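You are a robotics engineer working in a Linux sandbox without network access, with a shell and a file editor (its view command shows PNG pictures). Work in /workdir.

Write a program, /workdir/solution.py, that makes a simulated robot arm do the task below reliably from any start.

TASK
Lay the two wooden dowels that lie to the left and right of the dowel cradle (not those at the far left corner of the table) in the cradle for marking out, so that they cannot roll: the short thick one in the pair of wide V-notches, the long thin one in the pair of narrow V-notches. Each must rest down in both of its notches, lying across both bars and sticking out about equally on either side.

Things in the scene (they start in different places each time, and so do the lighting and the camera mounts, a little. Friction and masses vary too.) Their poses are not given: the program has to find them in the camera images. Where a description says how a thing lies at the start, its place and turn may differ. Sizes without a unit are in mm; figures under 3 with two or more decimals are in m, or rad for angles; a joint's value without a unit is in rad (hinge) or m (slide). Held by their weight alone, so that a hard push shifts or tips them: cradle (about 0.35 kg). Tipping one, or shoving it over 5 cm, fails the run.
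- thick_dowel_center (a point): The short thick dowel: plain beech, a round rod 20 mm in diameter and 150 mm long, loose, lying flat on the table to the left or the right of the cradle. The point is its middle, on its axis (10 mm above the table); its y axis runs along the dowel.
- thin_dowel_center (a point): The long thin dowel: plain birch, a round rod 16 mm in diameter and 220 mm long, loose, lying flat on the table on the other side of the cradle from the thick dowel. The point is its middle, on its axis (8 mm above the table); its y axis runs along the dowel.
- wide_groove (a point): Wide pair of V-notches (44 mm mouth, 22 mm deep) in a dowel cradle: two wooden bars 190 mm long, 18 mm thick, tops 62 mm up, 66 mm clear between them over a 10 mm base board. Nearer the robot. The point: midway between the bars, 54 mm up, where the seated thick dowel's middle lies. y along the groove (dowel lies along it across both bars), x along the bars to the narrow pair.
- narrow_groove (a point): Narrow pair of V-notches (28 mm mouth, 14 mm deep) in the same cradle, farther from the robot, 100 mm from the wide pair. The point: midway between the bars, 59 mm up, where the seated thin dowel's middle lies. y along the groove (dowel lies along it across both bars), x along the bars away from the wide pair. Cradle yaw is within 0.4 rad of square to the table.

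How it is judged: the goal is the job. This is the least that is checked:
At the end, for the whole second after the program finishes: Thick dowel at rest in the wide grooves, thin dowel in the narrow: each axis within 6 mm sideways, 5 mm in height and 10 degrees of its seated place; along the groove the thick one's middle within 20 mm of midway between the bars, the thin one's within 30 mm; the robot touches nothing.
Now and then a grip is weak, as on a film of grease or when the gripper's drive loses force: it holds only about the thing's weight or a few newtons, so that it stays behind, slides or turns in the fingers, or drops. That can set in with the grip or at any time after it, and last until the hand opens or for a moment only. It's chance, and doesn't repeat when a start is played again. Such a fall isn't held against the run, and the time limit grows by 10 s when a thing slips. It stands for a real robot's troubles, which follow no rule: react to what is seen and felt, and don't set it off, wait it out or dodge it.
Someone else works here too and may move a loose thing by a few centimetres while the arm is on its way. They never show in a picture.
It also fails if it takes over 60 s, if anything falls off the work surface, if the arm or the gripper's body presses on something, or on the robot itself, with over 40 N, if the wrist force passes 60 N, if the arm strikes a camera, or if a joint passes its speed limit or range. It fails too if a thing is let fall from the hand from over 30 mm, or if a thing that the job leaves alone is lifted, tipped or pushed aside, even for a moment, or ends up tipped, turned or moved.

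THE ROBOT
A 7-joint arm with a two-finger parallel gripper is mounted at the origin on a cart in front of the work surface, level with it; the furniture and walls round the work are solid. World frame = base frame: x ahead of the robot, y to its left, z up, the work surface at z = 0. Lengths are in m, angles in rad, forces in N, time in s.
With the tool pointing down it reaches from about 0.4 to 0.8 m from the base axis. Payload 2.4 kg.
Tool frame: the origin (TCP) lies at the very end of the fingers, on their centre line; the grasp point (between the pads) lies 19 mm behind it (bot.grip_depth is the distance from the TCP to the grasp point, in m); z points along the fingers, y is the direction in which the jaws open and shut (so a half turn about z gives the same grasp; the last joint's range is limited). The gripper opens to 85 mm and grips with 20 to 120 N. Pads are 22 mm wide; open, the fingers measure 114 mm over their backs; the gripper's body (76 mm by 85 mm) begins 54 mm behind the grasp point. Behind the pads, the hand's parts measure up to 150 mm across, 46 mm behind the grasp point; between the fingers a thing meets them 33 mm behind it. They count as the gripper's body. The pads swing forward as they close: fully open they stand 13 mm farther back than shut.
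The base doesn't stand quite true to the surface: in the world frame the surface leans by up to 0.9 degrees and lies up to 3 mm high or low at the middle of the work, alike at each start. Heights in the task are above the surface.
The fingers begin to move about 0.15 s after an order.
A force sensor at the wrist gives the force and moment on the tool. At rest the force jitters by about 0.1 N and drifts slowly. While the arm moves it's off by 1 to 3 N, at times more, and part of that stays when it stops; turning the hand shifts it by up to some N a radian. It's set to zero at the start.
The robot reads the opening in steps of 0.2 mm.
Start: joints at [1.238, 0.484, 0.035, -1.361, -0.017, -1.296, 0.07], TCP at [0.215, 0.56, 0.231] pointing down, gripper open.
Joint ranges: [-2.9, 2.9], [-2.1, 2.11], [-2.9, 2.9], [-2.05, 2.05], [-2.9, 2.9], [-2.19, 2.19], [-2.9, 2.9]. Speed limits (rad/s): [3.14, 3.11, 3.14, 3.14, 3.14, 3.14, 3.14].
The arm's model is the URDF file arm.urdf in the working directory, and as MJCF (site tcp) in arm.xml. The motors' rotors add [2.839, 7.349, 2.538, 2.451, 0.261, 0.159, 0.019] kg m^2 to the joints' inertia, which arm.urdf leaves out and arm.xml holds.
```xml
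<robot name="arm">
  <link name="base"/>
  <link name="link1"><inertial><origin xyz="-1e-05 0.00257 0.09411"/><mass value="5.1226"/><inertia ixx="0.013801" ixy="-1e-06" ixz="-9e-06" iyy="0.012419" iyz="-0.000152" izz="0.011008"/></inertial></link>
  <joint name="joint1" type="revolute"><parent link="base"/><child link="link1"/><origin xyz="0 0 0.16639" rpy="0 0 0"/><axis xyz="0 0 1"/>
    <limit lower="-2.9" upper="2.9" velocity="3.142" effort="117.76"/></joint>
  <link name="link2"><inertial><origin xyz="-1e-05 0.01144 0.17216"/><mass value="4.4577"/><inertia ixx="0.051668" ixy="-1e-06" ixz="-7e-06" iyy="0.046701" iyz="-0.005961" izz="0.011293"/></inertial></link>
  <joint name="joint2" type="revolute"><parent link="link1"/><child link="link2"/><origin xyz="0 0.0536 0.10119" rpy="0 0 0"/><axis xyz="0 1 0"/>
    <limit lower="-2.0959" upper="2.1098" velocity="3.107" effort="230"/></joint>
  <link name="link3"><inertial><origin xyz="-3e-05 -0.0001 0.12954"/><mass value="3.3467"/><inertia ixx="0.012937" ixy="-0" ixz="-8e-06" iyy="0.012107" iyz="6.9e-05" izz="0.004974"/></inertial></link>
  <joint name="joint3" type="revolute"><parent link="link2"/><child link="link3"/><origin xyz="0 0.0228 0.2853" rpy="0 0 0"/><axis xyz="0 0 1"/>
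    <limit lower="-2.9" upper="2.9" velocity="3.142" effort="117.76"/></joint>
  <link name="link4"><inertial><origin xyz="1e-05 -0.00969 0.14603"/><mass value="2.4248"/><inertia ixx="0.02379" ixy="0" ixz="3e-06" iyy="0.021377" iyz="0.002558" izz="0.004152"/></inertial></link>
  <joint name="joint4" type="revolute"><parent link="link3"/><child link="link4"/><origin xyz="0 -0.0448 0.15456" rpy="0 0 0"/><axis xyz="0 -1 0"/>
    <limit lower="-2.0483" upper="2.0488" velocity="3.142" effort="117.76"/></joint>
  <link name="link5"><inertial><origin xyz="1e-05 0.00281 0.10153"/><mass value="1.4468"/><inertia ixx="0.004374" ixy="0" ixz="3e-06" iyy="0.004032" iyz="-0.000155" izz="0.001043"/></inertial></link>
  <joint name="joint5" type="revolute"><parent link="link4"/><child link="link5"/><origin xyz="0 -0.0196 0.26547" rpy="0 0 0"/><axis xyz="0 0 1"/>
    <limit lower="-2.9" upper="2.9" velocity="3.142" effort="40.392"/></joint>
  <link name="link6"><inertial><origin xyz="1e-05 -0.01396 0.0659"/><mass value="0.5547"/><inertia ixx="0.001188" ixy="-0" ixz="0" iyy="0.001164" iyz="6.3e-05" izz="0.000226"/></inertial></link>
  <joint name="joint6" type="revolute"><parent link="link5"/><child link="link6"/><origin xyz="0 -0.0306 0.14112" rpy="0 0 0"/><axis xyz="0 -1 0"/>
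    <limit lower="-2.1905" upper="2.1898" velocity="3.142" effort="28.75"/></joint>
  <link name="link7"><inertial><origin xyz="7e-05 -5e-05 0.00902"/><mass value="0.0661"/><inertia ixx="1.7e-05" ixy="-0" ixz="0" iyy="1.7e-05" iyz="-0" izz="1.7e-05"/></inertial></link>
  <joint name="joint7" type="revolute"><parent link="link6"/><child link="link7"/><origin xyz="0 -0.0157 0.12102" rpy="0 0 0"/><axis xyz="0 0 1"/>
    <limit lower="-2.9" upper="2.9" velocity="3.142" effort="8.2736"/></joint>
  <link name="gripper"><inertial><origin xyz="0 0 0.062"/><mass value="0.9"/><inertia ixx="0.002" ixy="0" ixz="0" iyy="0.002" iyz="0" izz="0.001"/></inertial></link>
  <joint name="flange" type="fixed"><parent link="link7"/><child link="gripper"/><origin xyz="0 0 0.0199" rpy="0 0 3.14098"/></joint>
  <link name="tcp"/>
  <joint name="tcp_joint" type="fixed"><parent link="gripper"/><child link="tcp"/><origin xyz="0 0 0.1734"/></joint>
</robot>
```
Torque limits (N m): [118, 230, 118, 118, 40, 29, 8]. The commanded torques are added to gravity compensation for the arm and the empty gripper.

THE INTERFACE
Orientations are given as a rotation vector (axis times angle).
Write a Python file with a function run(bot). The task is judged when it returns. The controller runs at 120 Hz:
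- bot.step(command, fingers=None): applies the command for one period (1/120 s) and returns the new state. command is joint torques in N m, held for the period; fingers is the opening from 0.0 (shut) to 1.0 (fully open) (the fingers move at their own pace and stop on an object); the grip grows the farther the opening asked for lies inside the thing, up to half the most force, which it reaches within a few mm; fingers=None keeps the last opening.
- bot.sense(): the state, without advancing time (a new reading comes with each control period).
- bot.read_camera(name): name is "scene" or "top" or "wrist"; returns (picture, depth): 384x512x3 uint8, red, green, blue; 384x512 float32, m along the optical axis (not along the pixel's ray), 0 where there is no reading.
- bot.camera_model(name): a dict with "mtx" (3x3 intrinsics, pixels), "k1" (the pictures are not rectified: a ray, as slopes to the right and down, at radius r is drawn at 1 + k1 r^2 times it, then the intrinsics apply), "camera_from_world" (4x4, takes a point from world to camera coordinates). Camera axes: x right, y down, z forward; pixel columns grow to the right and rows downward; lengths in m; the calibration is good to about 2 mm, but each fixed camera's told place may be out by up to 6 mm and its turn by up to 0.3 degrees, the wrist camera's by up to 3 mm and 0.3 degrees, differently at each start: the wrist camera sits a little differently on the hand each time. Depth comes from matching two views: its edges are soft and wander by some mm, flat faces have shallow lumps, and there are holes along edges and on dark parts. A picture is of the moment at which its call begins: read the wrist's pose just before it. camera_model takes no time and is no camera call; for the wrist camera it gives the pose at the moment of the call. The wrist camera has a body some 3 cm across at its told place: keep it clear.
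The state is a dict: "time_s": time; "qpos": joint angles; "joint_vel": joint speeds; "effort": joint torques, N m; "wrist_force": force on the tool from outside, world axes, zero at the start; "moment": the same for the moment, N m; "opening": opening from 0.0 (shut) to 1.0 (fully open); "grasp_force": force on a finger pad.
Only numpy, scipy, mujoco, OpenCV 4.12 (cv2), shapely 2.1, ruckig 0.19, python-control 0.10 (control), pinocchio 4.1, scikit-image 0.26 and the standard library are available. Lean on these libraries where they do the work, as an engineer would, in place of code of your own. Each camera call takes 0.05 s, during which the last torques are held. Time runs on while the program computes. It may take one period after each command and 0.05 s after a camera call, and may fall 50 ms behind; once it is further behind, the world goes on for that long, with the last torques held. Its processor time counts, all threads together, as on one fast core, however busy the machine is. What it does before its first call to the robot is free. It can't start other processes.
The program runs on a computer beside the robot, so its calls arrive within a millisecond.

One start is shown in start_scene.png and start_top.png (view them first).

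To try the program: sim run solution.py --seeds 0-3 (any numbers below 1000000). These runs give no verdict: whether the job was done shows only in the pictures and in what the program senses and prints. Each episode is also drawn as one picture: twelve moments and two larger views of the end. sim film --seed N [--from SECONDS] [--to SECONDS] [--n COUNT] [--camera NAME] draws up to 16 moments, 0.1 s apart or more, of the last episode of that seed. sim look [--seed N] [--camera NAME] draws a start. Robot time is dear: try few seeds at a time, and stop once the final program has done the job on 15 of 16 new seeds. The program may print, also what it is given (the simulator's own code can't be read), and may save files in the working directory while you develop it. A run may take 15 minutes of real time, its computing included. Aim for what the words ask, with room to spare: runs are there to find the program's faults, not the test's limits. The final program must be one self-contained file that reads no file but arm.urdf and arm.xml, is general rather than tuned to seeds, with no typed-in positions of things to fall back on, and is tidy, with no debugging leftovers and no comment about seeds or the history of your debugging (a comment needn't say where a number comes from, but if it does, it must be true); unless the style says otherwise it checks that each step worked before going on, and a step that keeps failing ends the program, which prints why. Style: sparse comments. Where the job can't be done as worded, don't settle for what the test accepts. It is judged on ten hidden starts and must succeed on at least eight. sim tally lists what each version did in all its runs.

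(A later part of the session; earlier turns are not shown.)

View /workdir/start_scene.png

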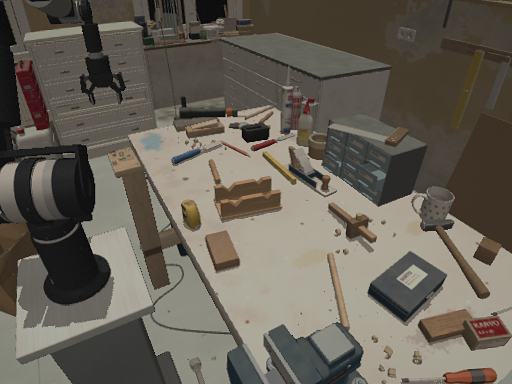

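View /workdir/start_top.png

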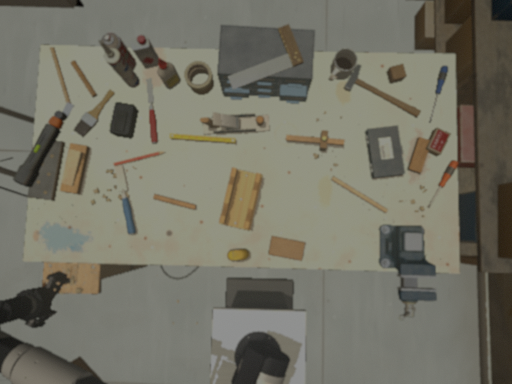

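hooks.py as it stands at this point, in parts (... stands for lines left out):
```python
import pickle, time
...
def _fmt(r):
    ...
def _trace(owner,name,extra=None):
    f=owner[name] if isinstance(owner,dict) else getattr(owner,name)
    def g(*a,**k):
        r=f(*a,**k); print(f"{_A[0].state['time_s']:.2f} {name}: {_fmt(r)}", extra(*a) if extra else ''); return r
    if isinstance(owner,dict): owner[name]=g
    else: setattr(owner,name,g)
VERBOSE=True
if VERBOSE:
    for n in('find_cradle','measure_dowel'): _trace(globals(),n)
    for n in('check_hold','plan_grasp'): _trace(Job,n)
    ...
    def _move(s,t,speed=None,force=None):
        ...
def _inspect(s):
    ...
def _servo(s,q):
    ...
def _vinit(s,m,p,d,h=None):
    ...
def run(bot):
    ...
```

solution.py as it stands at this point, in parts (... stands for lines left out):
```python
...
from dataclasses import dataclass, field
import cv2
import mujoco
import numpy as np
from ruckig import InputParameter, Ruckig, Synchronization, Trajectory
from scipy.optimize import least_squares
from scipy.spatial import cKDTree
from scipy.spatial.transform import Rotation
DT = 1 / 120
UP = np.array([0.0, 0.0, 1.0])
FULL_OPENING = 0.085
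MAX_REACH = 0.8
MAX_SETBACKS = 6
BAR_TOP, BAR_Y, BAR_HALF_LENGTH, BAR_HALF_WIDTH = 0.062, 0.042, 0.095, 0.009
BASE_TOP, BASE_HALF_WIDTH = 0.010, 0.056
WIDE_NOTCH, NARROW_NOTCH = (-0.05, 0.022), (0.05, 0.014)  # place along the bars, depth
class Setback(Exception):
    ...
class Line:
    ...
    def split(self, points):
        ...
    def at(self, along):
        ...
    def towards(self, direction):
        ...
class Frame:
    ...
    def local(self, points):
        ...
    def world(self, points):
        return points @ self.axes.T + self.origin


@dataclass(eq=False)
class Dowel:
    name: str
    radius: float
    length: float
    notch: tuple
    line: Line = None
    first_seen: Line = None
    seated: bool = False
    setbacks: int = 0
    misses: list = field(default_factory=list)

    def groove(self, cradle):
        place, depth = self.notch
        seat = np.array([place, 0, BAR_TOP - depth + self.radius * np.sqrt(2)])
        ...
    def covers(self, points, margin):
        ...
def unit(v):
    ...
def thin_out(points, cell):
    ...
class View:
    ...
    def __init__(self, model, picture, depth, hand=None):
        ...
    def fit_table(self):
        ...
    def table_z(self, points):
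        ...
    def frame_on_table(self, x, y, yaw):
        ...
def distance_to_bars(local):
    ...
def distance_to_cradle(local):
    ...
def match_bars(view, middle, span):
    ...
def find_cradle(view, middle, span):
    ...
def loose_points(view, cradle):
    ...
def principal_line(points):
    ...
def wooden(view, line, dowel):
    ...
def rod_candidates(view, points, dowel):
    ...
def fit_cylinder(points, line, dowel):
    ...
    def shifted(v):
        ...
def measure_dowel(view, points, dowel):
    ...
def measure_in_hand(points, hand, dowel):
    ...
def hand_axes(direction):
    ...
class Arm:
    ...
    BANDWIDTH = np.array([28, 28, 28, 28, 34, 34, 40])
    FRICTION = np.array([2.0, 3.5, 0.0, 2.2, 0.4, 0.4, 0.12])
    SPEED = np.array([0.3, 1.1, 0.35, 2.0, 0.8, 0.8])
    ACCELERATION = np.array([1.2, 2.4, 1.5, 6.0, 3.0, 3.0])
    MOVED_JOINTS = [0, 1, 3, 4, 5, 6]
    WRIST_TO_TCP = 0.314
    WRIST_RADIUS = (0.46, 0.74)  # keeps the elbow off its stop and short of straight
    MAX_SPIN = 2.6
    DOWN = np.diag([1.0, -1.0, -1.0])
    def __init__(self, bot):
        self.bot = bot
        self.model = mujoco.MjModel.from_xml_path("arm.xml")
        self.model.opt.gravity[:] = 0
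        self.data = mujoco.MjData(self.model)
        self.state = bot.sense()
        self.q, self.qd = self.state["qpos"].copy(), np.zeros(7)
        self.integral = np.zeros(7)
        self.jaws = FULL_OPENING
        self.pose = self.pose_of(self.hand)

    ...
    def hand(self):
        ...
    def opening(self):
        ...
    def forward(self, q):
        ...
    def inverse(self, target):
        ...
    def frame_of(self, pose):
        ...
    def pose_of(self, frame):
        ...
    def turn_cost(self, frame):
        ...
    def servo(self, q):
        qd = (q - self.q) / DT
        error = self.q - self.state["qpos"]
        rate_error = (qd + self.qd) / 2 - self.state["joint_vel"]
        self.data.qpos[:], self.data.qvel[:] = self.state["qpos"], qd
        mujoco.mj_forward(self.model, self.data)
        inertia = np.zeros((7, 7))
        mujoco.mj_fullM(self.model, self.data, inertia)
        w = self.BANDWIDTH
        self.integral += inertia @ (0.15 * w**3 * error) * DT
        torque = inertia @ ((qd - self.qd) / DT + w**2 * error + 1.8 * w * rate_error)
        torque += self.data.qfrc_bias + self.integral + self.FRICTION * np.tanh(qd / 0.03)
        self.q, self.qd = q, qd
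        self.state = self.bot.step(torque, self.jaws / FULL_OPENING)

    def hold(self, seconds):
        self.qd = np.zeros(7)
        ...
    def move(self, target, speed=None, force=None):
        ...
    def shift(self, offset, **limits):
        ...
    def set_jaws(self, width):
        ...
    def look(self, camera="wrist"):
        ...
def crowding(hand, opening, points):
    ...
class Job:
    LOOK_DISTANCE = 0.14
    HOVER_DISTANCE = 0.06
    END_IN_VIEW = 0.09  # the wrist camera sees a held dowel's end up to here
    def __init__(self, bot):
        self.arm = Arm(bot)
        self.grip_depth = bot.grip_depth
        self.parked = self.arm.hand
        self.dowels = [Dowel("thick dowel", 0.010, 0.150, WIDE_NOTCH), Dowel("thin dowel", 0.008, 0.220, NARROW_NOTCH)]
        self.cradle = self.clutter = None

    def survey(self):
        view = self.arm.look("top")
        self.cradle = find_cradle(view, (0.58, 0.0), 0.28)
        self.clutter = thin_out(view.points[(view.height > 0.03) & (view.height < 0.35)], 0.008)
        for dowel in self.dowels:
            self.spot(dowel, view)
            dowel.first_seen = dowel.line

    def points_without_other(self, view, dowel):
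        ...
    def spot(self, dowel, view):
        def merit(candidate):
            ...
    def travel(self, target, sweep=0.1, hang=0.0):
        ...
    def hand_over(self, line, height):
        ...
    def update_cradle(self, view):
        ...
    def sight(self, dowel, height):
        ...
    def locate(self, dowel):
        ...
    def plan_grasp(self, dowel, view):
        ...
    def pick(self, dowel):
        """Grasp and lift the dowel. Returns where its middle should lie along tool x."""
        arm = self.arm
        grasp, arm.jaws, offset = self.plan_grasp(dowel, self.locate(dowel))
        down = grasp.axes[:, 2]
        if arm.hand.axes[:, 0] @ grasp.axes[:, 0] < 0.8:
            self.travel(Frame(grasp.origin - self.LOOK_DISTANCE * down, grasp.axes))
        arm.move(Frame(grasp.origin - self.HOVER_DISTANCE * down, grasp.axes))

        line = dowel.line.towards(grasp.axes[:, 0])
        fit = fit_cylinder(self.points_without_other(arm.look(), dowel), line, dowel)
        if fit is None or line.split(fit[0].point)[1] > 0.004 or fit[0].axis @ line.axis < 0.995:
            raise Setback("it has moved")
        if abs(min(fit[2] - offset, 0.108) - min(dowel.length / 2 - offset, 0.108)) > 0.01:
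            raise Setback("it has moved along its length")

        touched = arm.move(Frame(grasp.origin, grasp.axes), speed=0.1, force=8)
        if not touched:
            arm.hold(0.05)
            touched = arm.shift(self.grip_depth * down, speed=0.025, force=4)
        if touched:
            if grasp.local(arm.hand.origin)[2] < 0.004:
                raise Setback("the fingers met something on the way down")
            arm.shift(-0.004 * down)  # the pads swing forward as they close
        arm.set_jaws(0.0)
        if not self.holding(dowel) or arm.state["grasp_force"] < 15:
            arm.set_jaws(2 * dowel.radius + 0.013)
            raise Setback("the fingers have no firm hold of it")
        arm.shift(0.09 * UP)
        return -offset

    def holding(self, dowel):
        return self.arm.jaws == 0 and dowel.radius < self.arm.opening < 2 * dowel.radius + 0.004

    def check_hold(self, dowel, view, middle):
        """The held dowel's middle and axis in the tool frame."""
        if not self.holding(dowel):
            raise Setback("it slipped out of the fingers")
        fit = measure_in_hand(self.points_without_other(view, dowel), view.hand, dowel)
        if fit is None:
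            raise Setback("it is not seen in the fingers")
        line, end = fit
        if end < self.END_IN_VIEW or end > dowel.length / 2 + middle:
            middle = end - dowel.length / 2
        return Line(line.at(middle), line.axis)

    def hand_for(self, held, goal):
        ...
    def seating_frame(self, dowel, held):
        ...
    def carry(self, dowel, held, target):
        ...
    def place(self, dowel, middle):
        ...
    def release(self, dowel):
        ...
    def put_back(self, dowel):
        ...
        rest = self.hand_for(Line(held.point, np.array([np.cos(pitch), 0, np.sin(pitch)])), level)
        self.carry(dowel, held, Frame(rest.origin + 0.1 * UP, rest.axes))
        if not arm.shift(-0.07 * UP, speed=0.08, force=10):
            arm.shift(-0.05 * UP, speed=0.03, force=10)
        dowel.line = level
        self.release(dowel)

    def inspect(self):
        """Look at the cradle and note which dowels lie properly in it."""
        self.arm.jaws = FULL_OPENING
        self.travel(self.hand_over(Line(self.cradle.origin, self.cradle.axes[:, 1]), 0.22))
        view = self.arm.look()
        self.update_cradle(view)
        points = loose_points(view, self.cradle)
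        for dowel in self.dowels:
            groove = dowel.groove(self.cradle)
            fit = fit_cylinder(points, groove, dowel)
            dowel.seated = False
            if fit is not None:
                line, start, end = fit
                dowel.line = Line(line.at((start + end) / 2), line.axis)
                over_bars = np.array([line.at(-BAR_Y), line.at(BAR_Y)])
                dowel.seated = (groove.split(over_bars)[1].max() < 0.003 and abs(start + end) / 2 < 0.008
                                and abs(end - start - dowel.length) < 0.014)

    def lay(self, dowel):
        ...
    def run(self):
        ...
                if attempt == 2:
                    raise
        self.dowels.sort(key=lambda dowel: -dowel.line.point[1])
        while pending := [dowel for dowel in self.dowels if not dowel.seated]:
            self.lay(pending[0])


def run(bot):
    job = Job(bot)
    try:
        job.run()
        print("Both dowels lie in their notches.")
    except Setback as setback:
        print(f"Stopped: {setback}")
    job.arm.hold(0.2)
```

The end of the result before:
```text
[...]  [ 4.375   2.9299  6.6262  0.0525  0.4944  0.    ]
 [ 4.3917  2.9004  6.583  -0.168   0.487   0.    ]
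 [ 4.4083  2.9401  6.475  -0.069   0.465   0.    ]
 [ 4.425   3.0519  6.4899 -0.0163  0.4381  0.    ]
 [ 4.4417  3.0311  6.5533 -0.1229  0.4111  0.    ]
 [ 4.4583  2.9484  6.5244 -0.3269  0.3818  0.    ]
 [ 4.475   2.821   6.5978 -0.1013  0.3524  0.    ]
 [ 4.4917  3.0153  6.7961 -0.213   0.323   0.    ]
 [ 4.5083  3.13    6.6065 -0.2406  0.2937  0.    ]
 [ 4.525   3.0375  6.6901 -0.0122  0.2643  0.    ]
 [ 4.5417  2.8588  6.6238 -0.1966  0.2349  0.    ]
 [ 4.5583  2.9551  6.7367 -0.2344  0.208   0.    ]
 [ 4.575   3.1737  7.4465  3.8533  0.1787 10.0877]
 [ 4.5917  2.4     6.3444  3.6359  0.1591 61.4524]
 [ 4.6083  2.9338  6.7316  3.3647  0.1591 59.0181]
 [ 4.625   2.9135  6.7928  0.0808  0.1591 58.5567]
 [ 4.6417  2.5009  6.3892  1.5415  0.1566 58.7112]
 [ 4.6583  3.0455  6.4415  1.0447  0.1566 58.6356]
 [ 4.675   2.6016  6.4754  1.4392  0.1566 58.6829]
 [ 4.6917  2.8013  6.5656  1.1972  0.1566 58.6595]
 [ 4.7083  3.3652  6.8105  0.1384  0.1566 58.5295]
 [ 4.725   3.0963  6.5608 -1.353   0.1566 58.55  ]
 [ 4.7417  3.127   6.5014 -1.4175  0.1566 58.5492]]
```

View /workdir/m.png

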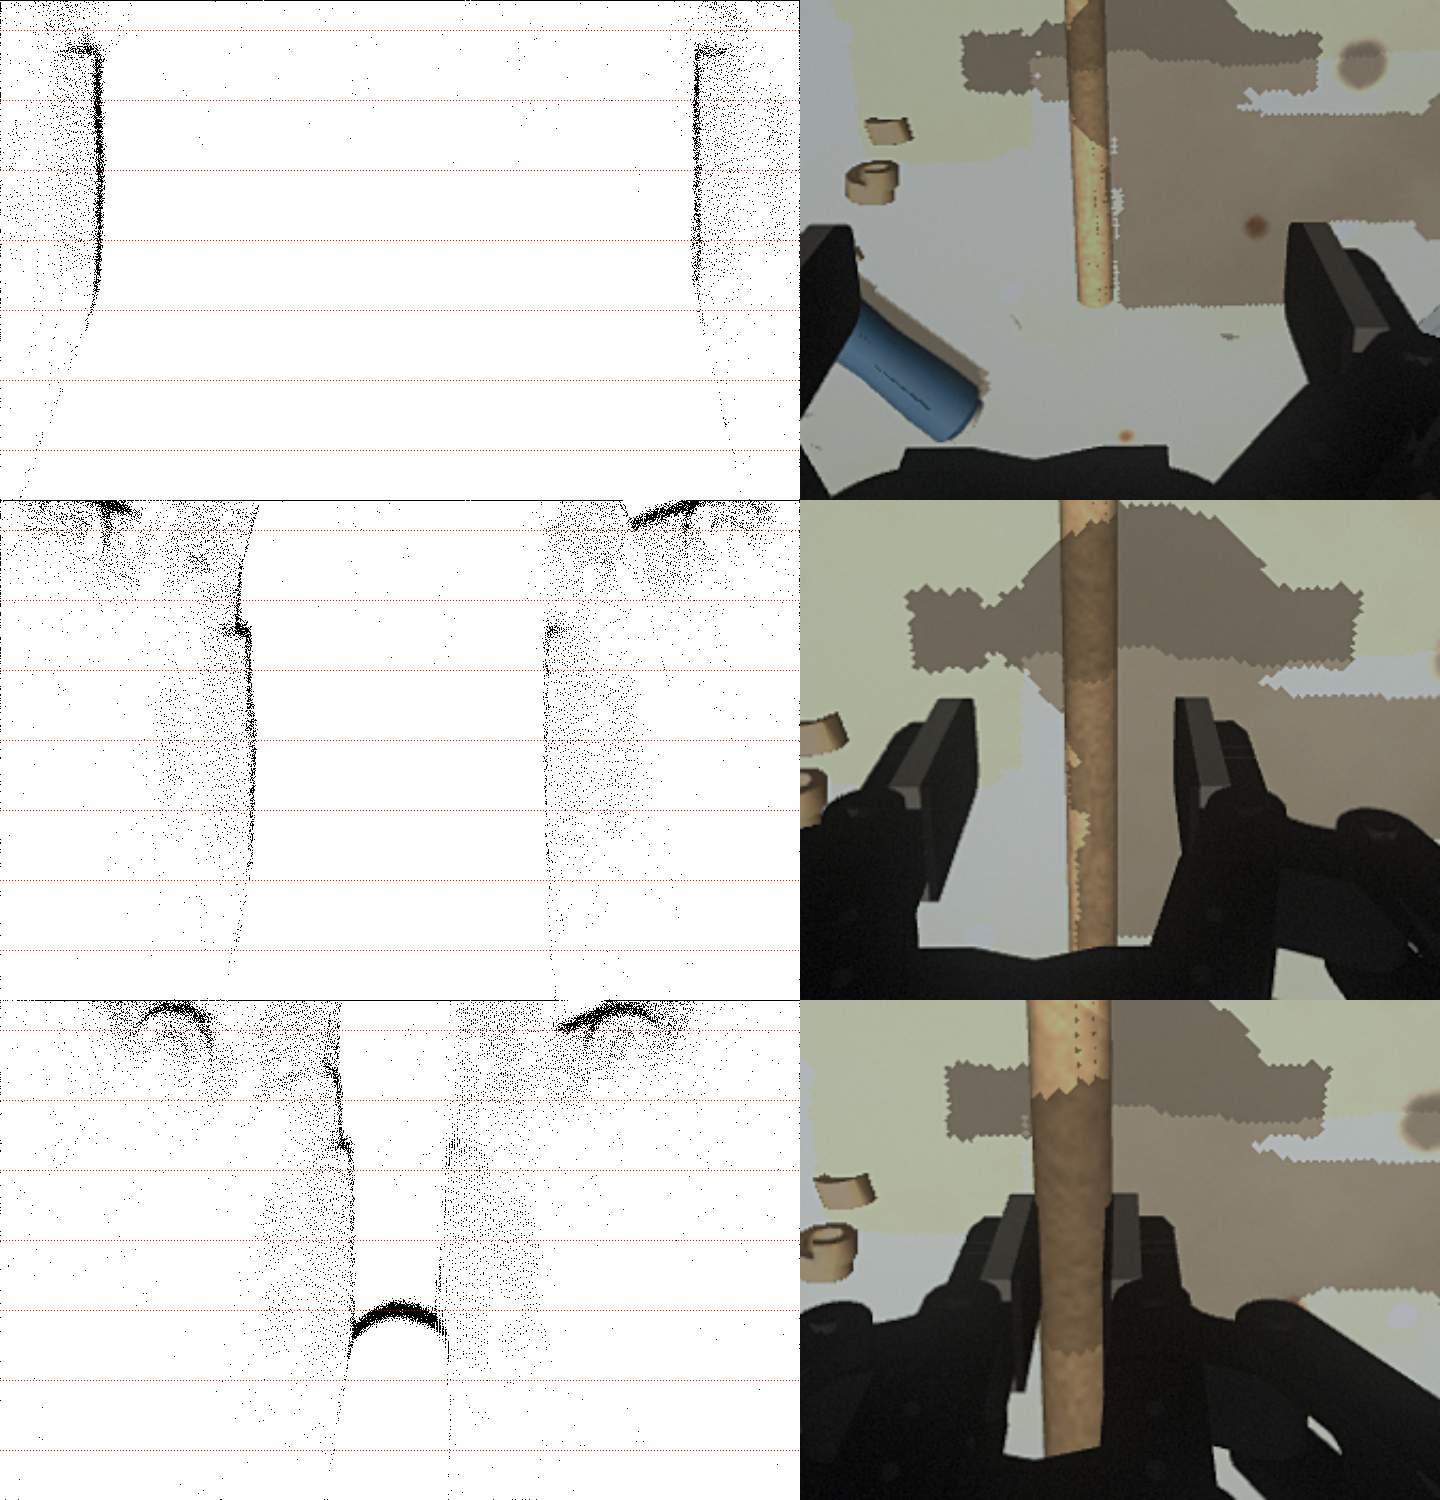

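```bash
cd /workdir; sed -i 's/grasp.local(arm.hand.origin)\[2\] < 0.004/grasp.local(arm.hand.origin)[2] < 0.002/; s/speed=0.025, force=4/speed=0.02, force=4/' solution.py; cat solution.py hooks.py > dev.py; sim run dev.py --seeds 6-9
```

```text
seed 6: ran (22.32 s, 0.48 s of it while the program computed)
  peaks (forces smoothed over 0.04 s; joint_speed as a share of its limit): {'wrist_N': 10.92, 'joint_speed': 0.4}
  printed:
    0.15 find_cradle: F[ 654.9819 -112.3852    5.2442] [ 0.9933 -0.1155 -0.0057] 
    2.07 measure_dowel: L[427.7486 222.1604  14.7328] [-0.9675  0.2525  0.0128] 
    2.07 plan_grasp: F[427.7486 222.1604  14.7328] [ 0.9675 -0.2525 -0.0128] 0.046 0 
    4.51 guarded True z=1.2 left=[0.137  0.0233 5.1412]
    5.17 set_jaws: None (17.7, 58.6)
    5.92 check_hold: L[-1.3351  0.5919 -9.2795] [ 1.     -0.0034 -0.0019] 
    7.54 check_hold: L[-0.7838  0.6447 -9.2059] [ 1.     -0.0025 -0.002 ] 
    7.54 find_cradle: F[ 655.2396 -104.7801   -0.7694] [ 0.995  -0.0991 -0.0076] 
    8.22 check_hold: L[-0.7179  0.6881 -9.2365] [ 1.     -0.0032 -0.0022] 
    8.22 find_cradle: F[ 655.1509 -104.7742   -0.8525] [ 0.9951 -0.0986 -0.0077] 
    9.27 guarded True z=44.3 left=[-0.0526  0.0548  3.9193]
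    9.66 set_jaws: None (39.9, 0.0)
    11.23 find_cradle: F[ 655.0969 -104.5195   -0.7577] [ 0.9951 -0.0986 -0.0078] 
    11.23 inspect thick dowel True err mm [ 0.3 -0.7  0.1] ang 0.1
    12.30 measure_dowel: L[ 556.4522 -302.8327    6.0371] [-0.4194 -0.9078 -0.0077] 
    12.30 plan_grasp: F[ 556.4522 -302.8327    6.0371] [-0.4194 -0.9078 -0.0077] 0.041999999999999996 0 
    14.61 guarded True z=-4.8 left=[-0.0181 -0.0518  7.8483]
    15.27 set_jaws: None (13.3, 58.6)
    16.02 check_hold: L[ 0.0196  0.7042 -6.6818] [ 1.     -0.002   0.0002] 
    17.40 check_hold: L[ 0.0156  0.5742 -6.5777] [ 1.     -0.0021 -0.0009] 
    17.40 find_cradle: F[ 655.3332 -104.8672   -0.98  ] [ 0.9952 -0.0973 -0.0076] 
    18.09 check_hold: L[ 0.0097  0.7777 -6.6187] [ 1.     -0.0031  0.0002] 
    18.09 find_cradle: F[ 655.1327 -105.0483   -1.0506] [ 0.9951 -0.0986 -0.0076] 
    19.07 guarded True z=51.3 left=[-0.125   0.0387  3.9965]
    19.47 set_jaws: None (36.0, 0.0)
    20.77 find_cradle: F[ 655.2285 -104.2785   -0.7955] [ 0.995  -0.0996 -0.0077] 
    20.77 inspect thick dowel True err mm [ 0.1 -1.3  0.2] ang 0.2
    20.77 inspect thin dowel True err mm [-0.  -1.2  0.3] ang 0.3
    Both dowels lie in their notches.
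    data/r_25938060.pkl maxerr [0.0008 0.0007 0.0002 0.0012 0.0026 0.0019 0.0041] q4min -1.929 q7 1.58 gap 0.54
seed 7: ran (21.82 s, 0.43 s of it while the program computed)
  peaks (forces smoothed over 0.04 s; joint_speed as a share of its limit): {'wrist_N': 9.77, 'joint_speed': 0.5}
  printed:
    0.15 find_cradle: F[609.3513  57.7258  -4.884 ] [ 0.9798 -0.2002 -0.004 ] 
    1.93 measure_dowel: L[546.2406 345.6357  11.653 ] [-0.3256 -0.9455 -0.0054] 
    1.93 plan_grasp: F[546.2406 345.6357  11.653 ] [0.3256 0.9455 0.0054] 0.041999999999999996 0 
    4.12 guarded True z=2.3 left=[ 0.0695 -0.1084  9.339 ]
    4.78 set_jaws: None (13.3, 58.6)
    5.53 check_hold: L[-0.009  -1.112  -5.1136] [ 1.     -0.0054 -0.002 ] 
    7.00 check_hold: L[ 0.0012 -1.0769 -5.2059] [ 1.     -0.0065 -0.0008] 
    7.00 find_cradle: F[603.5991  50.462   -0.1977] [ 0.9769 -0.2136 -0.0094] 
    7.67 check_hold: L[-0.0091 -1.2542 -5.1667] [ 1.     -0.0039 -0.0014] 
    7.67 find_cradle: F[603.6202  50.6008  -0.3283] [ 0.977  -0.2129 -0.0095] 
    8.68 guarded True z=53.3 left=[-0.0852 -0.0207  3.9638]
    9.07 set_jaws: None (36.0, 0.0)
    10.38 find_cradle: F[603.9157  49.9757  -0.061 ] [ 0.9768 -0.2142 -0.0095] 
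    10.38 inspect thin dowel True err mm [-0.3  1.4  0.2] ang 0.0
    11.69 measure_dowel: L[ 507.147  -299.1638    6.9281] [-0.9872  0.1587  0.0135] 
    11.69 plan_grasp: F[ 507.147  -299.1638    6.9281] [ 0.9872 -0.1587 -0.0135] 0.046 0 
    14.03 guarded True z=-5.0 left=[ 0.1176 -0.0454  6.7273]
    14.68 set_jaws: None (17.7, 58.7)
    15.43 check_hold: L[-1.3801 -1.1196 -7.9985] [ 1.     -0.0054 -0.001 ] 
    16.78 check_hold: L[-0.7449 -1.1612 -7.9857] [ 1.     -0.005  -0.0017] 
    16.78 find_cradle: F[603.7073  50.8384  -0.1562] [ 0.977  -0.2132 -0.0097] 
    17.45 check_hold: L[-1.3792 -1.0869 -7.9421] [ 1.     -0.0053 -0.0017] 
    17.45 find_cradle: F[603.8196  51.0029  -0.1884] [ 0.9771 -0.2127 -0.0097] 
    18.55 guarded True z=46.4 left=[-0.0102  0.1461  3.9259]
    18.94 set_jaws: None (39.9, 0.0)
    20.27 find_cradle: F[603.8219  50.2123  -0.0446] [ 0.9764 -0.2158 -0.0096] 
    20.27 inspect thin dowel True err mm [-0.2  2.   0.2] ang 0.2
    20.27 inspect thick dowel True err mm [-0.2  2.4  0.2] ang 0.1
    Both dowels lie in their notches.
    data/r_25939415.pkl maxerr [0.0008 0.0007 0.0003 0.0012 0.0026 0.0021 0.004 ] q4min -1.685 q7 1.23 gap 0.49
seed 8: ran (22.6 s, 0.54 s of it while the program computed)
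  peaks (forces smoothed over 0.04 s; joint_speed as a share of its limit): {'wrist_N': 10.85, 'joint_speed': 0.62}; upsets: ['thick_dowel was moved 16 mm at 1.5 s']
  printed:
    0.15 find_cradle: F[579.6484 -14.5022   1.705 ] [ 0.9789  0.2043 -0.0059] 
    2.07 measure_dowel: L[433.9608 264.5125  13.7486] [-0.0959  0.9953  0.0099] 
    2.07 plan_grasp: F[433.9608 264.5125  13.7486] [-0.0959  0.9953  0.0099] 0.046 0 
    4.43 guarded True z=1.6 left=[ 0.0347 -0.0836  6.5099]
    5.09 set_jaws: None (17.7, 58.7)
    5.84 check_hold: L[-1.3922 -1.2131 -7.9492] [ 1.     -0.0008 -0.0019] 
    7.14 check_hold: L[-0.7836 -1.1519 -7.9824] [ 1.     -0.0008 -0.0011] 
    7.14 find_cradle: F[577.5909  -9.2258  -0.4989] [ 0.9737  0.2277 -0.0029] 
    7.82 check_hold: L[-0.7742 -1.2843 -7.9306] [ 1.     -0.0012 -0.002 ] 
    7.82 find_cradle: F[577.5069  -9.2316  -0.5444] [ 0.9737  0.2278 -0.003 ] 
    8.90 guarded True z=45.7 left=[ 0.3206 -0.0387  3.9145]
    9.29 set_jaws: None (39.9, 0.0)
    10.62 find_cradle: F[577.9652  -9.3686  -0.4302] [ 0.9724  0.2333 -0.0029] 
    10.62 inspect thick dowel True err mm [0.3 1.9 0.1] ang 0.4
    12.17 measure_dowel: L[ 423.1923 -262.5912    6.0703] [-0.8463  0.5325  0.0132] 
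    12.17 plan_grasp: F[ 423.1923 -262.5912    6.0703] [ 0.8463 -0.5325 -0.0132] 0.041999999999999996 0 
    14.39 guarded True z=-3.5 left=[ 0.1729 -0.0539  9.111 ]
    15.05 set_jaws: None (13.3, 58.6)
    15.80 check_hold: L[ 0.01   -1.3109 -5.5712] [ 1.      0.0013 -0.001 ] 
    17.38 check_hold: L[-0.0007 -1.314  -5.5307] [ 1.      0.     -0.0016] 
    17.38 find_cradle: F[579.2656  -6.7115  -0.4359] [ 0.9739  0.227  -0.0083] 
    18.07 check_hold: L[ 0.0104 -1.1993 -5.5451] [ 1.     -0.002  -0.0018] 
    18.07 find_cradle: F[579.5176  -6.8757  -0.5249] [ 0.974   0.2265 -0.0082] 
    19.34 guarded False z=48.9 left=[-0.0093  0.2419  0.0579]
    19.73 set_jaws: None (36.0, 0.0)
    21.05 find_cradle: F[579.2066  -6.6581  -0.4582] [ 0.9732  0.2298 -0.0081] 
    21.05 inspect thick dowel True err mm [-0.1  0.6  0.1] ang 0.3
    21.05 inspect thin dowel True err mm [-0.4 -0.5  0.1] ang 0.2
    Both dowels lie in their notches.
    data/r_25942663.pkl maxerr [0.0008 0.0006 0.0001 0.0013 0.0027 0.0017 0.0042] q4min -1.881 q7 1.77 gap 0.6
seed 9: ran (23.17 s, 0.39 s of it while the program computed)
  peaks (forces smoothed over 0.04 s; joint_speed as a share of its limit): {'wrist_N': 9.26, 'joint_speed': 0.62}; upsets: ['thick_dowel was moved 22 mm at 3.1 s']
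  printed:
    0.15 find_cradle: F[608.8875  84.1007  -1.7364] [ 0.9746  0.2239 -0.0042] 
    3.52 measure_dowel: L[547.7129 420.5072  13.9877] [-0.8865 -0.4627 -0.0009] 
    3.52 plan_grasp: F[547.7129 420.5072  13.9877] [0.8865 0.4627 0.0009] 0.046 0 
    5.83 guarded True z=2.6 left=[-0.0717  0.1531  7.3205]
    6.49 set_jaws: None (17.7, 58.7)
    7.24 check_hold: L[-2.0911  0.8911 -7.51  ] [ 1.     -0.0032 -0.0019] 
    8.53 check_hold: L[-2.7218  1.0236 -7.5643] [ 1.     -0.0035 -0.0022] 
    8.53 find_cradle: F[603.2303  75.75    -0.2629] [ 0.9754  0.2202 -0.0065] 
    9.18 check_hold: L[-2.0718  1.0286 -7.5564] [ 1.     -0.0031 -0.0025] 
    9.18 find_cradle: F[603.182   75.8733  -0.3087] [ 0.9752  0.2214 -0.0065] 
    10.28 guarded True z=46.6 left=[-0.1155 -0.1636  4.0467]
    10.67 set_jaws: None (39.9, 0.0)
    11.99 find_cradle: F[602.8975  75.5179  -0.277 ] [ 0.9748  0.2228 -0.0066] 
    11.99 inspect thick dowel True err mm [ 0.  -1.3  0.3] ang 0.2
    13.19 measure_dowel: L[ 532.8678 -194.8036    5.5325] [-0.499  -0.8666 -0.001 ] 
    13.19 plan_grasp: F[ 532.8678 -194.8036    5.5325] [-0.499  -0.8666 -0.001 ] 0.041999999999999996 0 
    15.38 guarded True z=-3.5 left=[ 0.0179 -0.0304  9.6839]
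    16.04 set_jaws: None (13.3, 58.6)
    16.79 check_hold: L[ 0.0144  0.996  -5.0564] [ 1.     -0.0022 -0.0004] 
    18.25 check_hold: L[ 0.0156  0.9782 -4.9498] [ 1.     -0.0038 -0.001 ] 
    18.25 find_cradle: F[602.9844  75.5265  -0.2014] [ 0.9746  0.2239 -0.0067] 
    18.94 check_hold: L[ 0.0147  0.9853 -5.0862] [ 1.     -0.0035  0.0003] 
    18.94 find_cradle: F[602.9445  75.6737  -0.1954] [ 0.9751  0.2217 -0.0068] 
    19.93 guarded True z=53.8 left=[ 0.1609 -0.1124  4.1151]
    20.32 set_jaws: None (36.0, 0.0)
    21.62 find_cradle: F[603.0322  75.5029  -0.2958] [ 0.975   0.222  -0.0067] 
    21.62 inspect thick dowel True err mm [-0.1 -1.5  0.3] ang 0.2
    21.62 inspect thin dowel True err mm [-0.2  0.5  0.4] ang 0.1
    Both dowels lie in their notches.
    data/r_25939818.pkl maxerr [0.0008 0.0007 0.0003 0.0012 0.0025 0.0021 0.0044] q4min -1.683 q7 1.84 gap 0.45
seed 6 drawn, picture: /workdir/pics/film_10_6.png
seed 7 drawn, picture: /workdir/pics/film_10_7.png
seed 8 drawn, picture: /workdir/pics/film_10_8.png
seed 9 drawn, picture: /workdir/pics/film_10_9.png
4 run
```

```bash
cd /workdir; cat > v5.py <<'E'
import pickle,numpy as np
from solution import *
np.set_printoptions(precision=3,suppress=True,linewidth=200)
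class B:
    grip_depth=.0187
    def __init__(s,q): s.q=q
    def sense(s): return {'qpos':s.q}
R,L=pickle.load(open('data/r_25942663.pkl','rb'));a=Arm(B(L[0,8:15]))
for r in L[(L[:,0]>18.5)&(L[:,0]<19.5)][::4]: print(r[[0,15,16,17,18,19]],a.forward(r[8:15]).origin*1e3)
R,L=pickle.load(open('data/r_25939818.pkl','rb'))
for r in L[(L[:,0]<3.6)][::24]: print(r[0],a.pose_of(a.forward(r[8:15])))
v=View(*R[0][1:4]);c=v.points[(v.height>.13)&(v.height<.35)];print(thin_out(c,.06))
E
python3 v5.py
```

```text
[18.508  3.289 11.931 -0.692  0.181  9.403] [627.579   3.976  60.118]
[18.542  3.937 12.009 -0.587  0.181  9.403] [627.625   4.004  58.725]
[18.575  4.064 12.121 -0.729  0.181  9.403] [627.694   4.019  58.006]
[18.608  3.797 12.149 -0.177  0.181  9.404] [627.731   4.013  57.95 ]
[18.642  3.921 12.317 -0.438  0.181  9.405] [627.737   4.028  57.953]
[18.675  3.949 12.008 -0.267  0.181  9.405] [627.742   3.986  57.958]
[18.708  3.723 12.101 -0.006  0.181  9.406] [627.736   3.948  57.936]
[18.742  3.785 12.049 -0.273  0.181  9.405] [627.732   3.907  57.499]
[18.775  4.016 11.902 -0.124  0.181  9.405] [627.732   3.882  56.93 ]
[18.808  4.203 11.926 -0.05   0.181  9.405] [627.75    3.882  56.408]
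[18.842  3.846 12.308 -0.205  0.181  9.405] [627.74    3.87   55.863]
[18.875  3.713 12.169 -0.078  0.181  9.405] [627.735   3.842  55.343]
[18.908  3.774 12.103 -0.631  0.181  9.405] [627.728   3.826  54.826]
[18.942  3.579 12.364 -0.304  0.181  9.405] [627.734   3.845  54.333]
[18.975  3.541 12.055 -0.218  0.181  9.405] [627.73    3.851  53.839]
[19.008  3.675 12.278  0.134  0.181  9.409] [627.723   3.853  53.329]
[19.042  3.431 11.851  1.281  0.181  9.575] [627.72    3.86   52.866]
[19.075  3.252 11.992  1.575  0.181  9.669] [627.689   3.83   52.406]
[19.108  3.149 12.039  1.348  0.181  9.769] [627.673   3.82   51.906]
[19.142  3.368 11.894  1.312  0.181  9.707] [627.665   3.813  51.38 ]
[19.175  3.353 12.164  1.132  0.181  9.525] [627.664   3.817  50.861]
[19.208  3.267 12.184  1.172  0.181  9.458] [627.663   3.831  50.358]
[19.242  3.488 12.471  1.239  0.181  9.436] [627.663   3.833  49.834]
[19.275  3.664 12.134  0.988  0.181  9.426] [627.66    3.843  49.324]
[19.308  3.969 12.232  0.596  0.181  9.426] [627.645   3.853  48.875]
[19.342  3.732 12.038  0.452  0.181  9.312] [627.668   3.853  48.887]
[19.375  4.056 12.139  0.574  0.181  9.373] [627.652   3.854  48.856]
[19.408  3.623 12.265  0.642  0.181  9.33 ] [627.664   3.854  48.876]
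[19.442  3.697 12.284  0.606  0.181  9.348] [627.661   3.851  48.868]
[19.475  3.679 12.293  0.519  0.181  9.346] [627.662   3.851  48.868]
0.0 [0.6   1.204 0.23  0.    0.    0.002]
0.6417 [0.6   1.204 0.23  0.    0.    0.002]
0.8417 [ 0.6    1.203  0.261 -0.    -0.001  0.002]
1.0417 [ 0.6    1.204  0.329 -0.002 -0.001  0.002]
1.2417 [ 0.599  1.204  0.373 -0.    -0.     0.002]
1.4417 [ 0.601  1.201  0.375 -0.     0.     0.001]
1.6417 [ 0.616  1.129  0.375 -0.019  0.001  0.002]
1.8417 [ 0.651  0.962  0.375 -0.067  0.001  0.001]
2.0417 [ 0.692  0.77   0.375 -0.12   0.     0.   ]
2.2417 [ 0.715  0.665  0.375 -0.149  0.     0.   ]
2.4417 [ 0.719  0.647  0.375 -0.153  0.001 -0.   ]
2.6417 [ 0.718  0.646  0.351 -0.153 -0.001  0.   ]
2.8417 [ 0.719  0.646  0.285 -0.153 -0.002  0.   ]
3.0417 [ 0.719  0.646  0.215 -0.154 -0.001 -0.   ]
3.2417 [ 0.718  0.647  0.163 -0.154  0.    -0.   ]
3.4417 [ 0.719  0.647  0.157 -0.154  0.001 -0.001]
[[ 0.298 -0.442  0.139]
 [ 0.285  0.532  0.321]
 [ 0.283  0.545  0.341]
 [ 0.34  -0.507  0.128]
 [ 0.346 -0.44   0.13 ]
 [ 0.899 -0.124  0.177]
 [ 0.899 -0.123  0.187]
 [ 0.897 -0.119  0.168]
 [ 0.899 -0.003  0.137]
 [ 0.9    0.004  0.134]
 [ 0.897  0.059  0.191]
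 [ 0.899  0.108  0.194]
 [ 0.96  -0.121  0.179]
 [ 0.957 -0.123  0.185]
 [ 0.953 -0.117  0.179]
 [ 0.959 -0.076  0.202]
 [ 0.924 -0.052  0.179]
 [ 0.959 -0.024  0.194]
 [ 0.953  0.026  0.179]
 [ 0.96   0.051  0.186]
 [ 0.928  0.119  0.178]
 [ 0.959  0.119  0.187]
 [ 0.914  0.139  0.172]
 [ 0.96   0.141  0.186]
 [ 0.946  0.33   0.18 ]
 [ 0.946  0.327  0.18 ]
 [ 0.942  0.452  0.172]
 [ 0.956  0.473  0.234]
 [ 0.947  0.474  0.253]
 [ 0.94   0.484  0.228]
 [ 1.014 -0.133  0.178]
 [ 1.02  -0.12   0.181]
 [ 0.973 -0.118  0.178]
 [ 1.02  -0.076  0.2  ]
 [ 1.018 -0.002  0.179]
 [ 1.016 -0.054  0.207]
 [ 1.018  0.036  0.179]
 [ 1.019  0.051  0.19 ]
 [ 1.018  0.067  0.178]
 [ 1.018  0.11   0.19 ]
 [ 1.005  0.127  0.179]
 [ 1.019  0.135  0.188]
 [ 1.019  0.406  0.175]
 [ 1.019  0.479  0.176]
 [ 1.017  0.496  0.18 ]
 [ 1.014  0.502  0.197]
 [ 1.047 -0.133  0.178]
 [ 1.048 -0.123  0.182]
 [ 1.046 -0.111  0.18 ]
 [ 1.052 -0.063  0.199]
 [ 1.043 -0.005  0.179]
 [ 1.044 -0.048  0.202]
 [ 1.056  0.033  0.18 ]
 [ 1.054  0.036  0.183]
 [ 1.053  0.065  0.179]
 [ 1.055  0.117  0.189]
 [ 1.057  0.133  0.184]
 [ 1.025  0.402  0.178]
 [ 1.021  0.477  0.171]
 [ 1.032  0.495  0.176]
 [ 1.022  0.499  0.189]]
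```

```bash
cd /workdir; python3 - <<'E'
s=open('solution.py').read()
def rep(a,b):
    global s
    assert s.count(a)==1,(a,s.count(a)); s=s.replace(a,b)
rep("    first_seen: Line = None\n","    home: Line = None\n")
rep('''        self.clutter = thin_out(view.points[(view.height > 0.03) & (view.height < 0.35)], 0.008)
''','''        own = (np.linalg.norm(view.points[:, :2] - self.parked.origin[:2], axis=1) < 0.2) & (view.height > 0.2)
        self.clutter = thin_out(view.points[(view.height > 0.03) & ~own], 0.008)
''')
rep("            dowel.first_seen = dowel.line\n","")
rep("        self.cradle = self.clutter = None\n","        self.cradle = self.clutter = self.held = None\n")
rep('''        self.pose = self.pose_of(self.hand)
''','''        self.pose = self.last_grip = self.pose_of(self.hand)
''')
rep('''        self.state = self.bot.step(torque, self.jaws / FULL_OPENING)
''','''        self.state = self.bot.step(torque, self.jaws / FULL_OPENING)
        if self.jaws == 0 and self.opening > 0.008:
            self.last_grip = self.pose
''')
rep('''        arm.shift(0.09 * UP)
        return -offset
''','''        dowel.home = dowel.home or dowel.line
        self.held = Line(np.array([-offset, 0, -dowel.radius]), np.array([1.0, 0, 0]))
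        arm.shift(0.09 * UP)
''')
rep('''        """Grasp and lift the dowel. Returns where its middle should lie along tool x."""
''','')
a=s.index("    def check_hold(");b=s.index("    def inspect(")
s=s[:a]+'''    def check_hold(self, dowel, view):
        """Update the held dowel's middle and axis in the tool frame."""
        if not self.holding(dowel):
            raise Setback("it slipped out of the fingers")
        fit = measure_in_hand(self.points_without_other(view, dowel), view.hand, dowel)
        if fit is None:
            raise Setback("it is not seen in the fingers")
        line, end = fit
        middle = line.split(self.held.point)[0]
        if end < self.END_IN_VIEW or end > dowel.length / 2 + middle:
            middle = end - dowel.length / 2
        self.held = Line(line.at(middle), line.axis)

    def hand_for(self, held, goal):
        """The hand frame that lays a line fixed in the hand on the line goal."""
        options = []
        for direction in (goal.axis, -goal.axis):
            axes = hand_axes(direction)
            axes = Rotation.align_vectors([direction], [axes @ held.axis])[0].as_matrix() @ axes
            axes = self.arm.frame_of(self.arm.pose_of(Frame(goal.point, axes))).axes
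            options.append(Frame(goal.point - axes @ held.point, axes))
        return min(options, key=self.arm.turn_cost)

    def seating_frame(self, dowel):
        """The hand frame that seats the dowel, with the fingers kept clear of the bars."""
        held = self.held
        offset = held.point @ held.axis
        excess = offset - np.clip(offset, -0.012, 0.012)
        if abs(excess) > 0.006 or abs(held.axis[2]) > 0.4:
            raise Setback("it sits too far off in the fingers")
        return self.hand_for(Line(held.at(-excess), held.axis), dowel.groove(self.cradle))

    def carry(self, dowel, target):
        reach = dowel.length / 2 + abs(self.held.point[0])
        self.travel(target, sweep=reach + 0.02, hang=reach * abs(self.held.axis[2]))

    def place(self, dowel):
        arm = self.arm
        self.check_hold(dowel, arm.look())
        seat = self.seating_frame(dowel)
        self.carry(dowel, seat.raised(0.075))
        hover = BAR_TOP + dowel.radius + 0.012 - self.cradle.local(dowel.groove(self.cradle).point)[2]
        for attempt in range(6):
            view = arm.look()
            self.check_hold(dowel, view)
            self.update_cradle(view)
            seat, before = self.seating_frame(dowel), seat
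            arm.move(seat.raised(hover))
            if attempt == 0 or np.linalg.norm(seat.origin - before.origin) > 0.003:
                continue
            self.lower(seat.raised(0.005), -0.009 * UP, force=3)
            if arm.hand.origin[2] < seat.origin[2] + 0.005:
                if not self.holding(dowel):
                    raise Setback("it slipped out of the fingers")
                return self.release(dowel, dowel.groove(self.cradle))
            arm.move(seat.raised(hover))
        raise Setback("it does not go down into the notches")

    def lower(self, near, beyond, force):
        """Go down to near, then creep on by beyond until the wrist feels force. Returns whether it did."""
        if self.arm.move(near, speed=0.09, force=force + 4):
            return True
        self.arm.hold(0.05)
        return self.arm.shift(beyond, speed=0.018, force=force)

    def release(self, dowel, line):
        dowel.line = line
        self.arm.set_jaws(2 * dowel.radius + 0.02)
        self.arm.shift(0.05 * UP)

    def put_back(self, dowel):
        """Lay a badly held dowel where it first lay, to be grasped afresh."""
        pitch = np.clip(np.arcsin(self.held.axis[2]), -0.5, 0.5)
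        rest = self.hand_for(Line(self.held.point, np.array([np.cos(pitch), 0, np.sin(pitch)])), dowel.home)
        self.carry(dowel, rest.raised(0.1))
        if self.holding(dowel):
            self.lower(rest.raised(0.008), -0.025 * UP, force=6)
            self.release(dowel, dowel.home)

'''+s[b:]
rep('''        touched = arm.move(Frame(grasp.origin, grasp.axes), speed=0.1, force=8)
        if not touched:
            arm.hold(0.05)
            touched = arm.shift(self.grip_depth * down, speed=0.02, force=4)
        if touched:
''','''        if self.lower(grasp, self.grip_depth * down, force=4):
''')
rep('''        return points @ self.axes.T + self.origin
''','''        return points @ self.axes.T + self.origin

    def raised(self, height):
        return Frame(self.origin + height * UP, self.axes)
''')
a=s.index("    def lay(");b=s.index("def run(bot)")
s=s[:a]+'''    def recover(self, dowel):
        """Empty the hand, get it clear, and note where the dowel has probably gone."""
        arm = self.arm
        if self.holding(dowel):
            self.put_back(dowel)
        if arm.jaws == 0:
            hand = arm.frame_of(arm.last_grip)
            dowel.line = Line(np.r_[hand.origin[:2], self.cradle.origin[2] + dowel.radius], hand.axes[:, 0])
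        if arm.pose[2] < 0.1:
            arm.shift((0.1 - arm.pose[2]) * UP)
        if np.linalg.norm(dowel.line.point - self.cradle.origin) < 0.12:
            self.inspect()

    def lay(self, dowel):
        if dowel.setbacks:
            self.recover(dowel)
        if not dowel.seated:
            self.pick(dowel)
            self.place(dowel)
            self.inspect()
        if not dowel.seated:
            raise Setback("it does not lie properly in its notches")

    def run(self):
        for attempt in range(3):
            try:
                self.survey()
                break
            except Setback:
                if attempt == 2:
                    raise
        self.dowels.sort(key=lambda dowel: -dowel.line.point[1])
        while pending := [dowel for dowel in self.dowels if not dowel.seated]:
            dowel = pending[0]
            while not dowel.seated:
                try:
                    self.lay(dowel)
                except Setback as setback:
                    print(f"{dowel.name}: {setback}")
                    dowel.setbacks += 1
                    if dowel.setbacks == MAX_SETBACKS:
                        if self.holding(dowel):
                            self.put_back(dowel)
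                        raise Setback(f"the {dowel.name} failed {MAX_SETBACKS} times; last, {setback}") from None


'''+s[b:]
open('solution.py','w').write(s)
E
sed -i "s/for n in('check_hold','plan_grasp'): _trace(Job,n)/_trace(Job,'plan_grasp');_trace(Job,'check_hold',lambda j,*a:_fmt(j.held)+' %.1fN'%j.arm.state['grasp_force'])/" hooks.py
cat > fault.py <<'E'

# ---- fault injection: let go once per dowel at a chosen distance from its groove
_run2=run
_J=[None];_ji=Job.__init__
def _jinit(s,b): _J[0]=s;_ji(s,b)
Job.__init__=_jinit
class _Bot:
    def __init__(s,b): s.b=b;s.until=-1;s.done=set()
    def __getattr__(s,n): return getattr(s.b,n)
    def step(s,t,f):
        j=_J[0];a=j.arm;now=a.state['time_s']
        if f==0 and a.state['grasp_force']>20 and a.pose[2]>.06:
            d=[d for d in j.dowels if not d.seated][0];i=j.dowels.index(d)
            if i not in s.done and np.linalg.norm((a.hand.origin-d.groove(j.cradle).point)[:2])<DIST[i]:
                s.done.add(i);s.until=now+.12;print(now,'INJECT',a.hand.origin)
        return s.b.step(t,.35 if now<s.until else f)
def run(bot): _run2(_Bot(bot))
E
(cat solution.py hooks.py fault.py; echo 'DIST=[.25,.11]') > devf.py; sim run devf.py --seeds 10-11
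```

```text
seed 10: ran (42.82 s, 0.38 s of it while the program computed)
  peaks (forces smoothed over 0.04 s; joint_speed as a share of its limit): {'wrist_N': 15.45, 'joint_speed': 0.7}
  printed:
    0.15 find_cradle: F[595.0187 -43.5009   0.2882] [ 0.9608 -0.277  -0.0112] 
    1.93 measure_dowel: L[597.9751 338.0749   9.1168] [-0.5817  0.8133  0.0119] 
    1.93 plan_grasp: F[597.9751 338.0749   9.1168] [ 0.5817 -0.8133 -0.0119] 0.041999999999999996 0 
    4.16 guarded True z=1.6 left=[ 0.0811 -0.0353 11.1887]
    4.82 set_jaws: None (13.3, 58.6)
    5.57 check_hold: None L[-0.0111 -2.051  -3.5302] [ 1.     -0.0024  0.0014] 58.5N
    6.475 INJECT [0.6432 0.191  0.1238]
    thin dowel: it slipped out of the fingers
    8.06 find_cradle: F[596.8324 -39.0167  -2.8494] [ 0.9606 -0.2778 -0.0084] 
    8.06 inspect thin dowel False err mm [ -3.7  12.8 -47.9] ang 2.3
    8.81 measure_dowel: L[670.3399   0.8756  54.4433] [-0.865 -0.216  0.453] 
    8.81 plan_grasp: F[700.6133   8.437   38.5893] [ 0.9611  0.2344 -0.1462] 0.028999999999999998 0.035 
    thin dowel: it has moved along its length
    12.38 find_cradle: F[590.5779 -41.8821  -2.8168] [ 0.9609 -0.2767 -0.0138] 
    12.38 inspect thin dowel False err mm [ 7.1 62.4 14.4] ang 44.0
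    13.36 measure_dowel: None 
    14.30 measure_dowel: L[674.1852   2.7447  49.6655] [-0.8624 -0.2175  0.4572] 
    15.30 measure_dowel: L[675.7821   4.2972  49.0198] [-0.8634 -0.2198  0.4541] 
    15.30 plan_grasp: F[706.0017  11.9919  33.1273] [ 0.9622  0.2397 -0.1293] 0.041999999999999996 0.035 
    18.18 guarded False z=14.7 left=[ 0.0034 -0.0714  0.0661]
    18.62 set_jaws: None (14.1, 58.2)
    19.38 check_hold: None L[-43.4459  -1.5483 -34.3214] [ 0.9402 -0.0154  0.3403] 58.2N
    thin dowel: it sits too far off in the fingers
    23.27 guarded True z=6.4 left=[0.0833 0.1064 6.1453]
    23.66 set_jaws: None (36.0, 0.0)
    25.57 measure_dowel: L[599.2486 340.589    9.2395] [-0.6287  0.7775  0.0141] 
    25.57 plan_grasp: F[599.2486 340.589    9.2395] [-0.6287  0.7775  0.0141] 0.041999999999999996 0 
    27.77 guarded True z=1.6 left=[ 0.1293 -0.1103 11.085 ]
    28.43 set_jaws: None (13.3, 58.6)
    29.18 check_hold: None L[ 0.0019 -2.239  -3.4623] [ 1.     -0.0022 -0.0015] 58.5N
    30.87 check_hold: None L[ 0.0026 -2.077  -3.5637] [ 1.     -0.0039  0.0004] 58.5N
    30.87 find_cradle: F[590.8222 -41.5922  -2.9052] [ 0.9603 -0.2788 -0.0135] 
    31.56 check_hold: None L[ 0.0028 -2.2737 -3.4122] [ 1.     -0.0005 -0.0021] 58.5N
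    31.56 find_cradle: F[590.7047 -41.6198  -2.9501] [ 0.9599 -0.28   -0.0138] 
    32.53 guarded True z=52.0 left=[ 0.0888 -0.1357  3.7622]
    32.92 set_jaws: None (36.0, 0.0)
    34.23 find_cradle: F[590.4953 -41.9032  -2.8738] [ 0.9607 -0.2773 -0.0137] 
    34.23 inspect thin dowel True err mm [-0.2  0.5  0.1] ang 0.0
    35.33 measure_dowel: L[ 423.8741 -192.1957    6.8245] [-0.9995 -0.0312  0.0083] 
    35.33 plan_grasp: F[ 423.8741 -192.1957    6.8245] [ 0.9995  0.0312 -0.0083] 0.046 0 
    37.68 guarded True z=-3.2 left=[0.1483 0.053  8.6785]
    38.34 set_jaws: None (17.7, 58.5)
    39.09 check_hold: None L[-1.4527 -2.1694 -5.8354] [ 1.     -0.0047 -0.0011] 58.6N
    39.8417 INJECT [ 0.4897 -0.1219  0.1095]
    thick dowel: it slipped out of the fingers
    41.27 find_cradle: F[590.4896 -41.4685  -2.881 ] [ 0.9608 -0.2769 -0.0136] 
    41.27 inspect thin dowel True err mm [-0.3  0.5  0. ] ang 0.1
    41.27 inspect thick dowel True err mm [ 0.1  5.4 -0. ] ang 0.5
    Both dowels lie in their notches.
    data/r_26070125.pkl maxerr [0.0009 0.0007 0.0003 0.0013 0.0025 0.0022 0.0044] q4min -1.981 q7 1.89 gap 0.44
seed 11: ran (27.91 s, 0.3 s of it while the program computed)
  peaks (forces smoothed over 0.04 s; joint_speed as a share of its limit): {'wrist_N': 8.95, 'joint_speed': 0.48}
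  printed:
    0.15 find_cradle: F[542.4257 -85.1323  -1.2943] [ 0.9289 -0.37   -0.0137] 
    1.98 measure_dowel: L[562.3899 207.6929   8.793 ] [-0.7371  0.6757  0.0119] 
    1.98 plan_grasp: F[562.3899 207.6929   8.793 ] [ 0.7371 -0.6757 -0.0119] 0.046 0 
    4.28 guarded True z=-0.2 left=[0.1396 0.0415 9.7555]
    4.94 set_jaws: None (17.7, 58.7)
    5.69 check_hold: None L[-0.8142  0.5994 -5.7565] [ 1.     -0.0018  0.0028] 5.6N
    7.14 check_hold: None L[-0.8123  0.6121 -5.8444] [1.     0.0004 0.0028] 5.6N
    7.14 find_cradle: F[548.1667 -87.8742  -4.4551] [ 0.9298 -0.3677 -0.016 ] 
    7.82 check_hold: None L[-0.8041  0.5512 -5.7977] [ 1.     -0.0006  0.0017] 5.6N
    7.82 find_cradle: F[548.1534 -87.9525  -4.2558] [ 0.9298 -0.3676 -0.0161] 
    9.06 guarded False z=40.9 left=[ 0.0247 -0.053   0.0503]
    9.45 set_jaws: None (39.9, 0.0)
    11.03 find_cradle: F[547.2667 -87.3105  -4.5761] [ 0.9301 -0.3671 -0.0161] 
    11.03 inspect thick dowel True err mm [ 0.1 -1.6  0.5] ang 0.1
    12.07 measure_dowel: L[ 446.8379 -229.6139    3.237 ] [-0.9567 -0.2911  0.0057] 
    12.07 plan_grasp: F[ 446.8379 -229.6139    3.237 ] [-0.9567 -0.2911  0.0057] 0.041999999999999996 0 
    14.23 guarded True z=-3.2 left=[ 0.1481  0.1023 12.3078]
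    14.89 set_jaws: None (13.3, 58.6)
    15.64 check_hold: None L[-0.0101  0.6631 -2.8695] [ 1.     -0.0015  0.0022] 58.6N
    16.0833 INJECT [ 0.5192 -0.1815  0.1073]
    thin dowel: it slipped out of the fingers
    17.46 find_cradle: F[547.2987 -87.2616  -4.5723] [ 0.9302 -0.3667 -0.0161] 
    17.46 inspect thick dowel True err mm [ 0.3 -1.9  0.5] ang 0.2
    17.46 inspect thin dowel False err mm [0.3 9.2 0.4] ang 0.1
    18.19 measure_dowel: L[598.4301 -97.5164  54.6894] [-0.3689 -0.9294 -0.007 ] 
    18.19 plan_grasp: F[598.4301 -97.5164  54.6894] [-0.3689 -0.9294 -0.007 ] 0.041999999999999996 0 
    21.03 guarded False z=36.0 left=[0.0089 0.023  0.0498]
    21.48 set_jaws: None (14.1, 58.3)
    22.23 check_hold: None L[  0.0444   0.4298 -17.8732] [1.     0.0006 0.0045] 58.4N
    22.76 check_hold: None L[  0.0448   0.5494 -17.903 ] [ 1.     -0.0023  0.0042] 58.4N
    22.76 find_cradle: F[547.6263 -87.7883  -3.9784] [ 0.9315 -0.3635 -0.0159] 
    23.45 check_hold: None L[  0.0443   0.4568 -17.8305] [ 1.     -0.0005  0.005 ] 58.4N
    23.45 find_cradle: F[547.6655 -87.9725  -3.7933] [ 0.9302 -0.3667 -0.016 ] 
    24.36 guarded True z=37.3 left=[ 0.4905 -0.1753  4.3719]
    24.75 set_jaws: None (36.0, 0.0)
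    26.36 find_cradle: F[547.3002 -87.3415  -4.5717] [ 0.9297 -0.3679 -0.016 ] 
    26.36 inspect thick dowel True err mm [-0.  -0.6  0.4] ang 0.2
    26.36 inspect thin dowel True err mm [ 0.1 -0.4  0.4] ang 0.2
    Both dowels lie in their notches.
    data/r_26055085.pkl maxerr [0.0008 0.0006 0.0001 0.0012 0.0026 0.0013 0.0044] q4min -1.878 q7 2.47 gap 0.36
seed 10 drawn, picture: /workdir/pics/film_12_10.png
seed 11 drawn, picture: /workdir/pics/film_12_11.png
2 run
```

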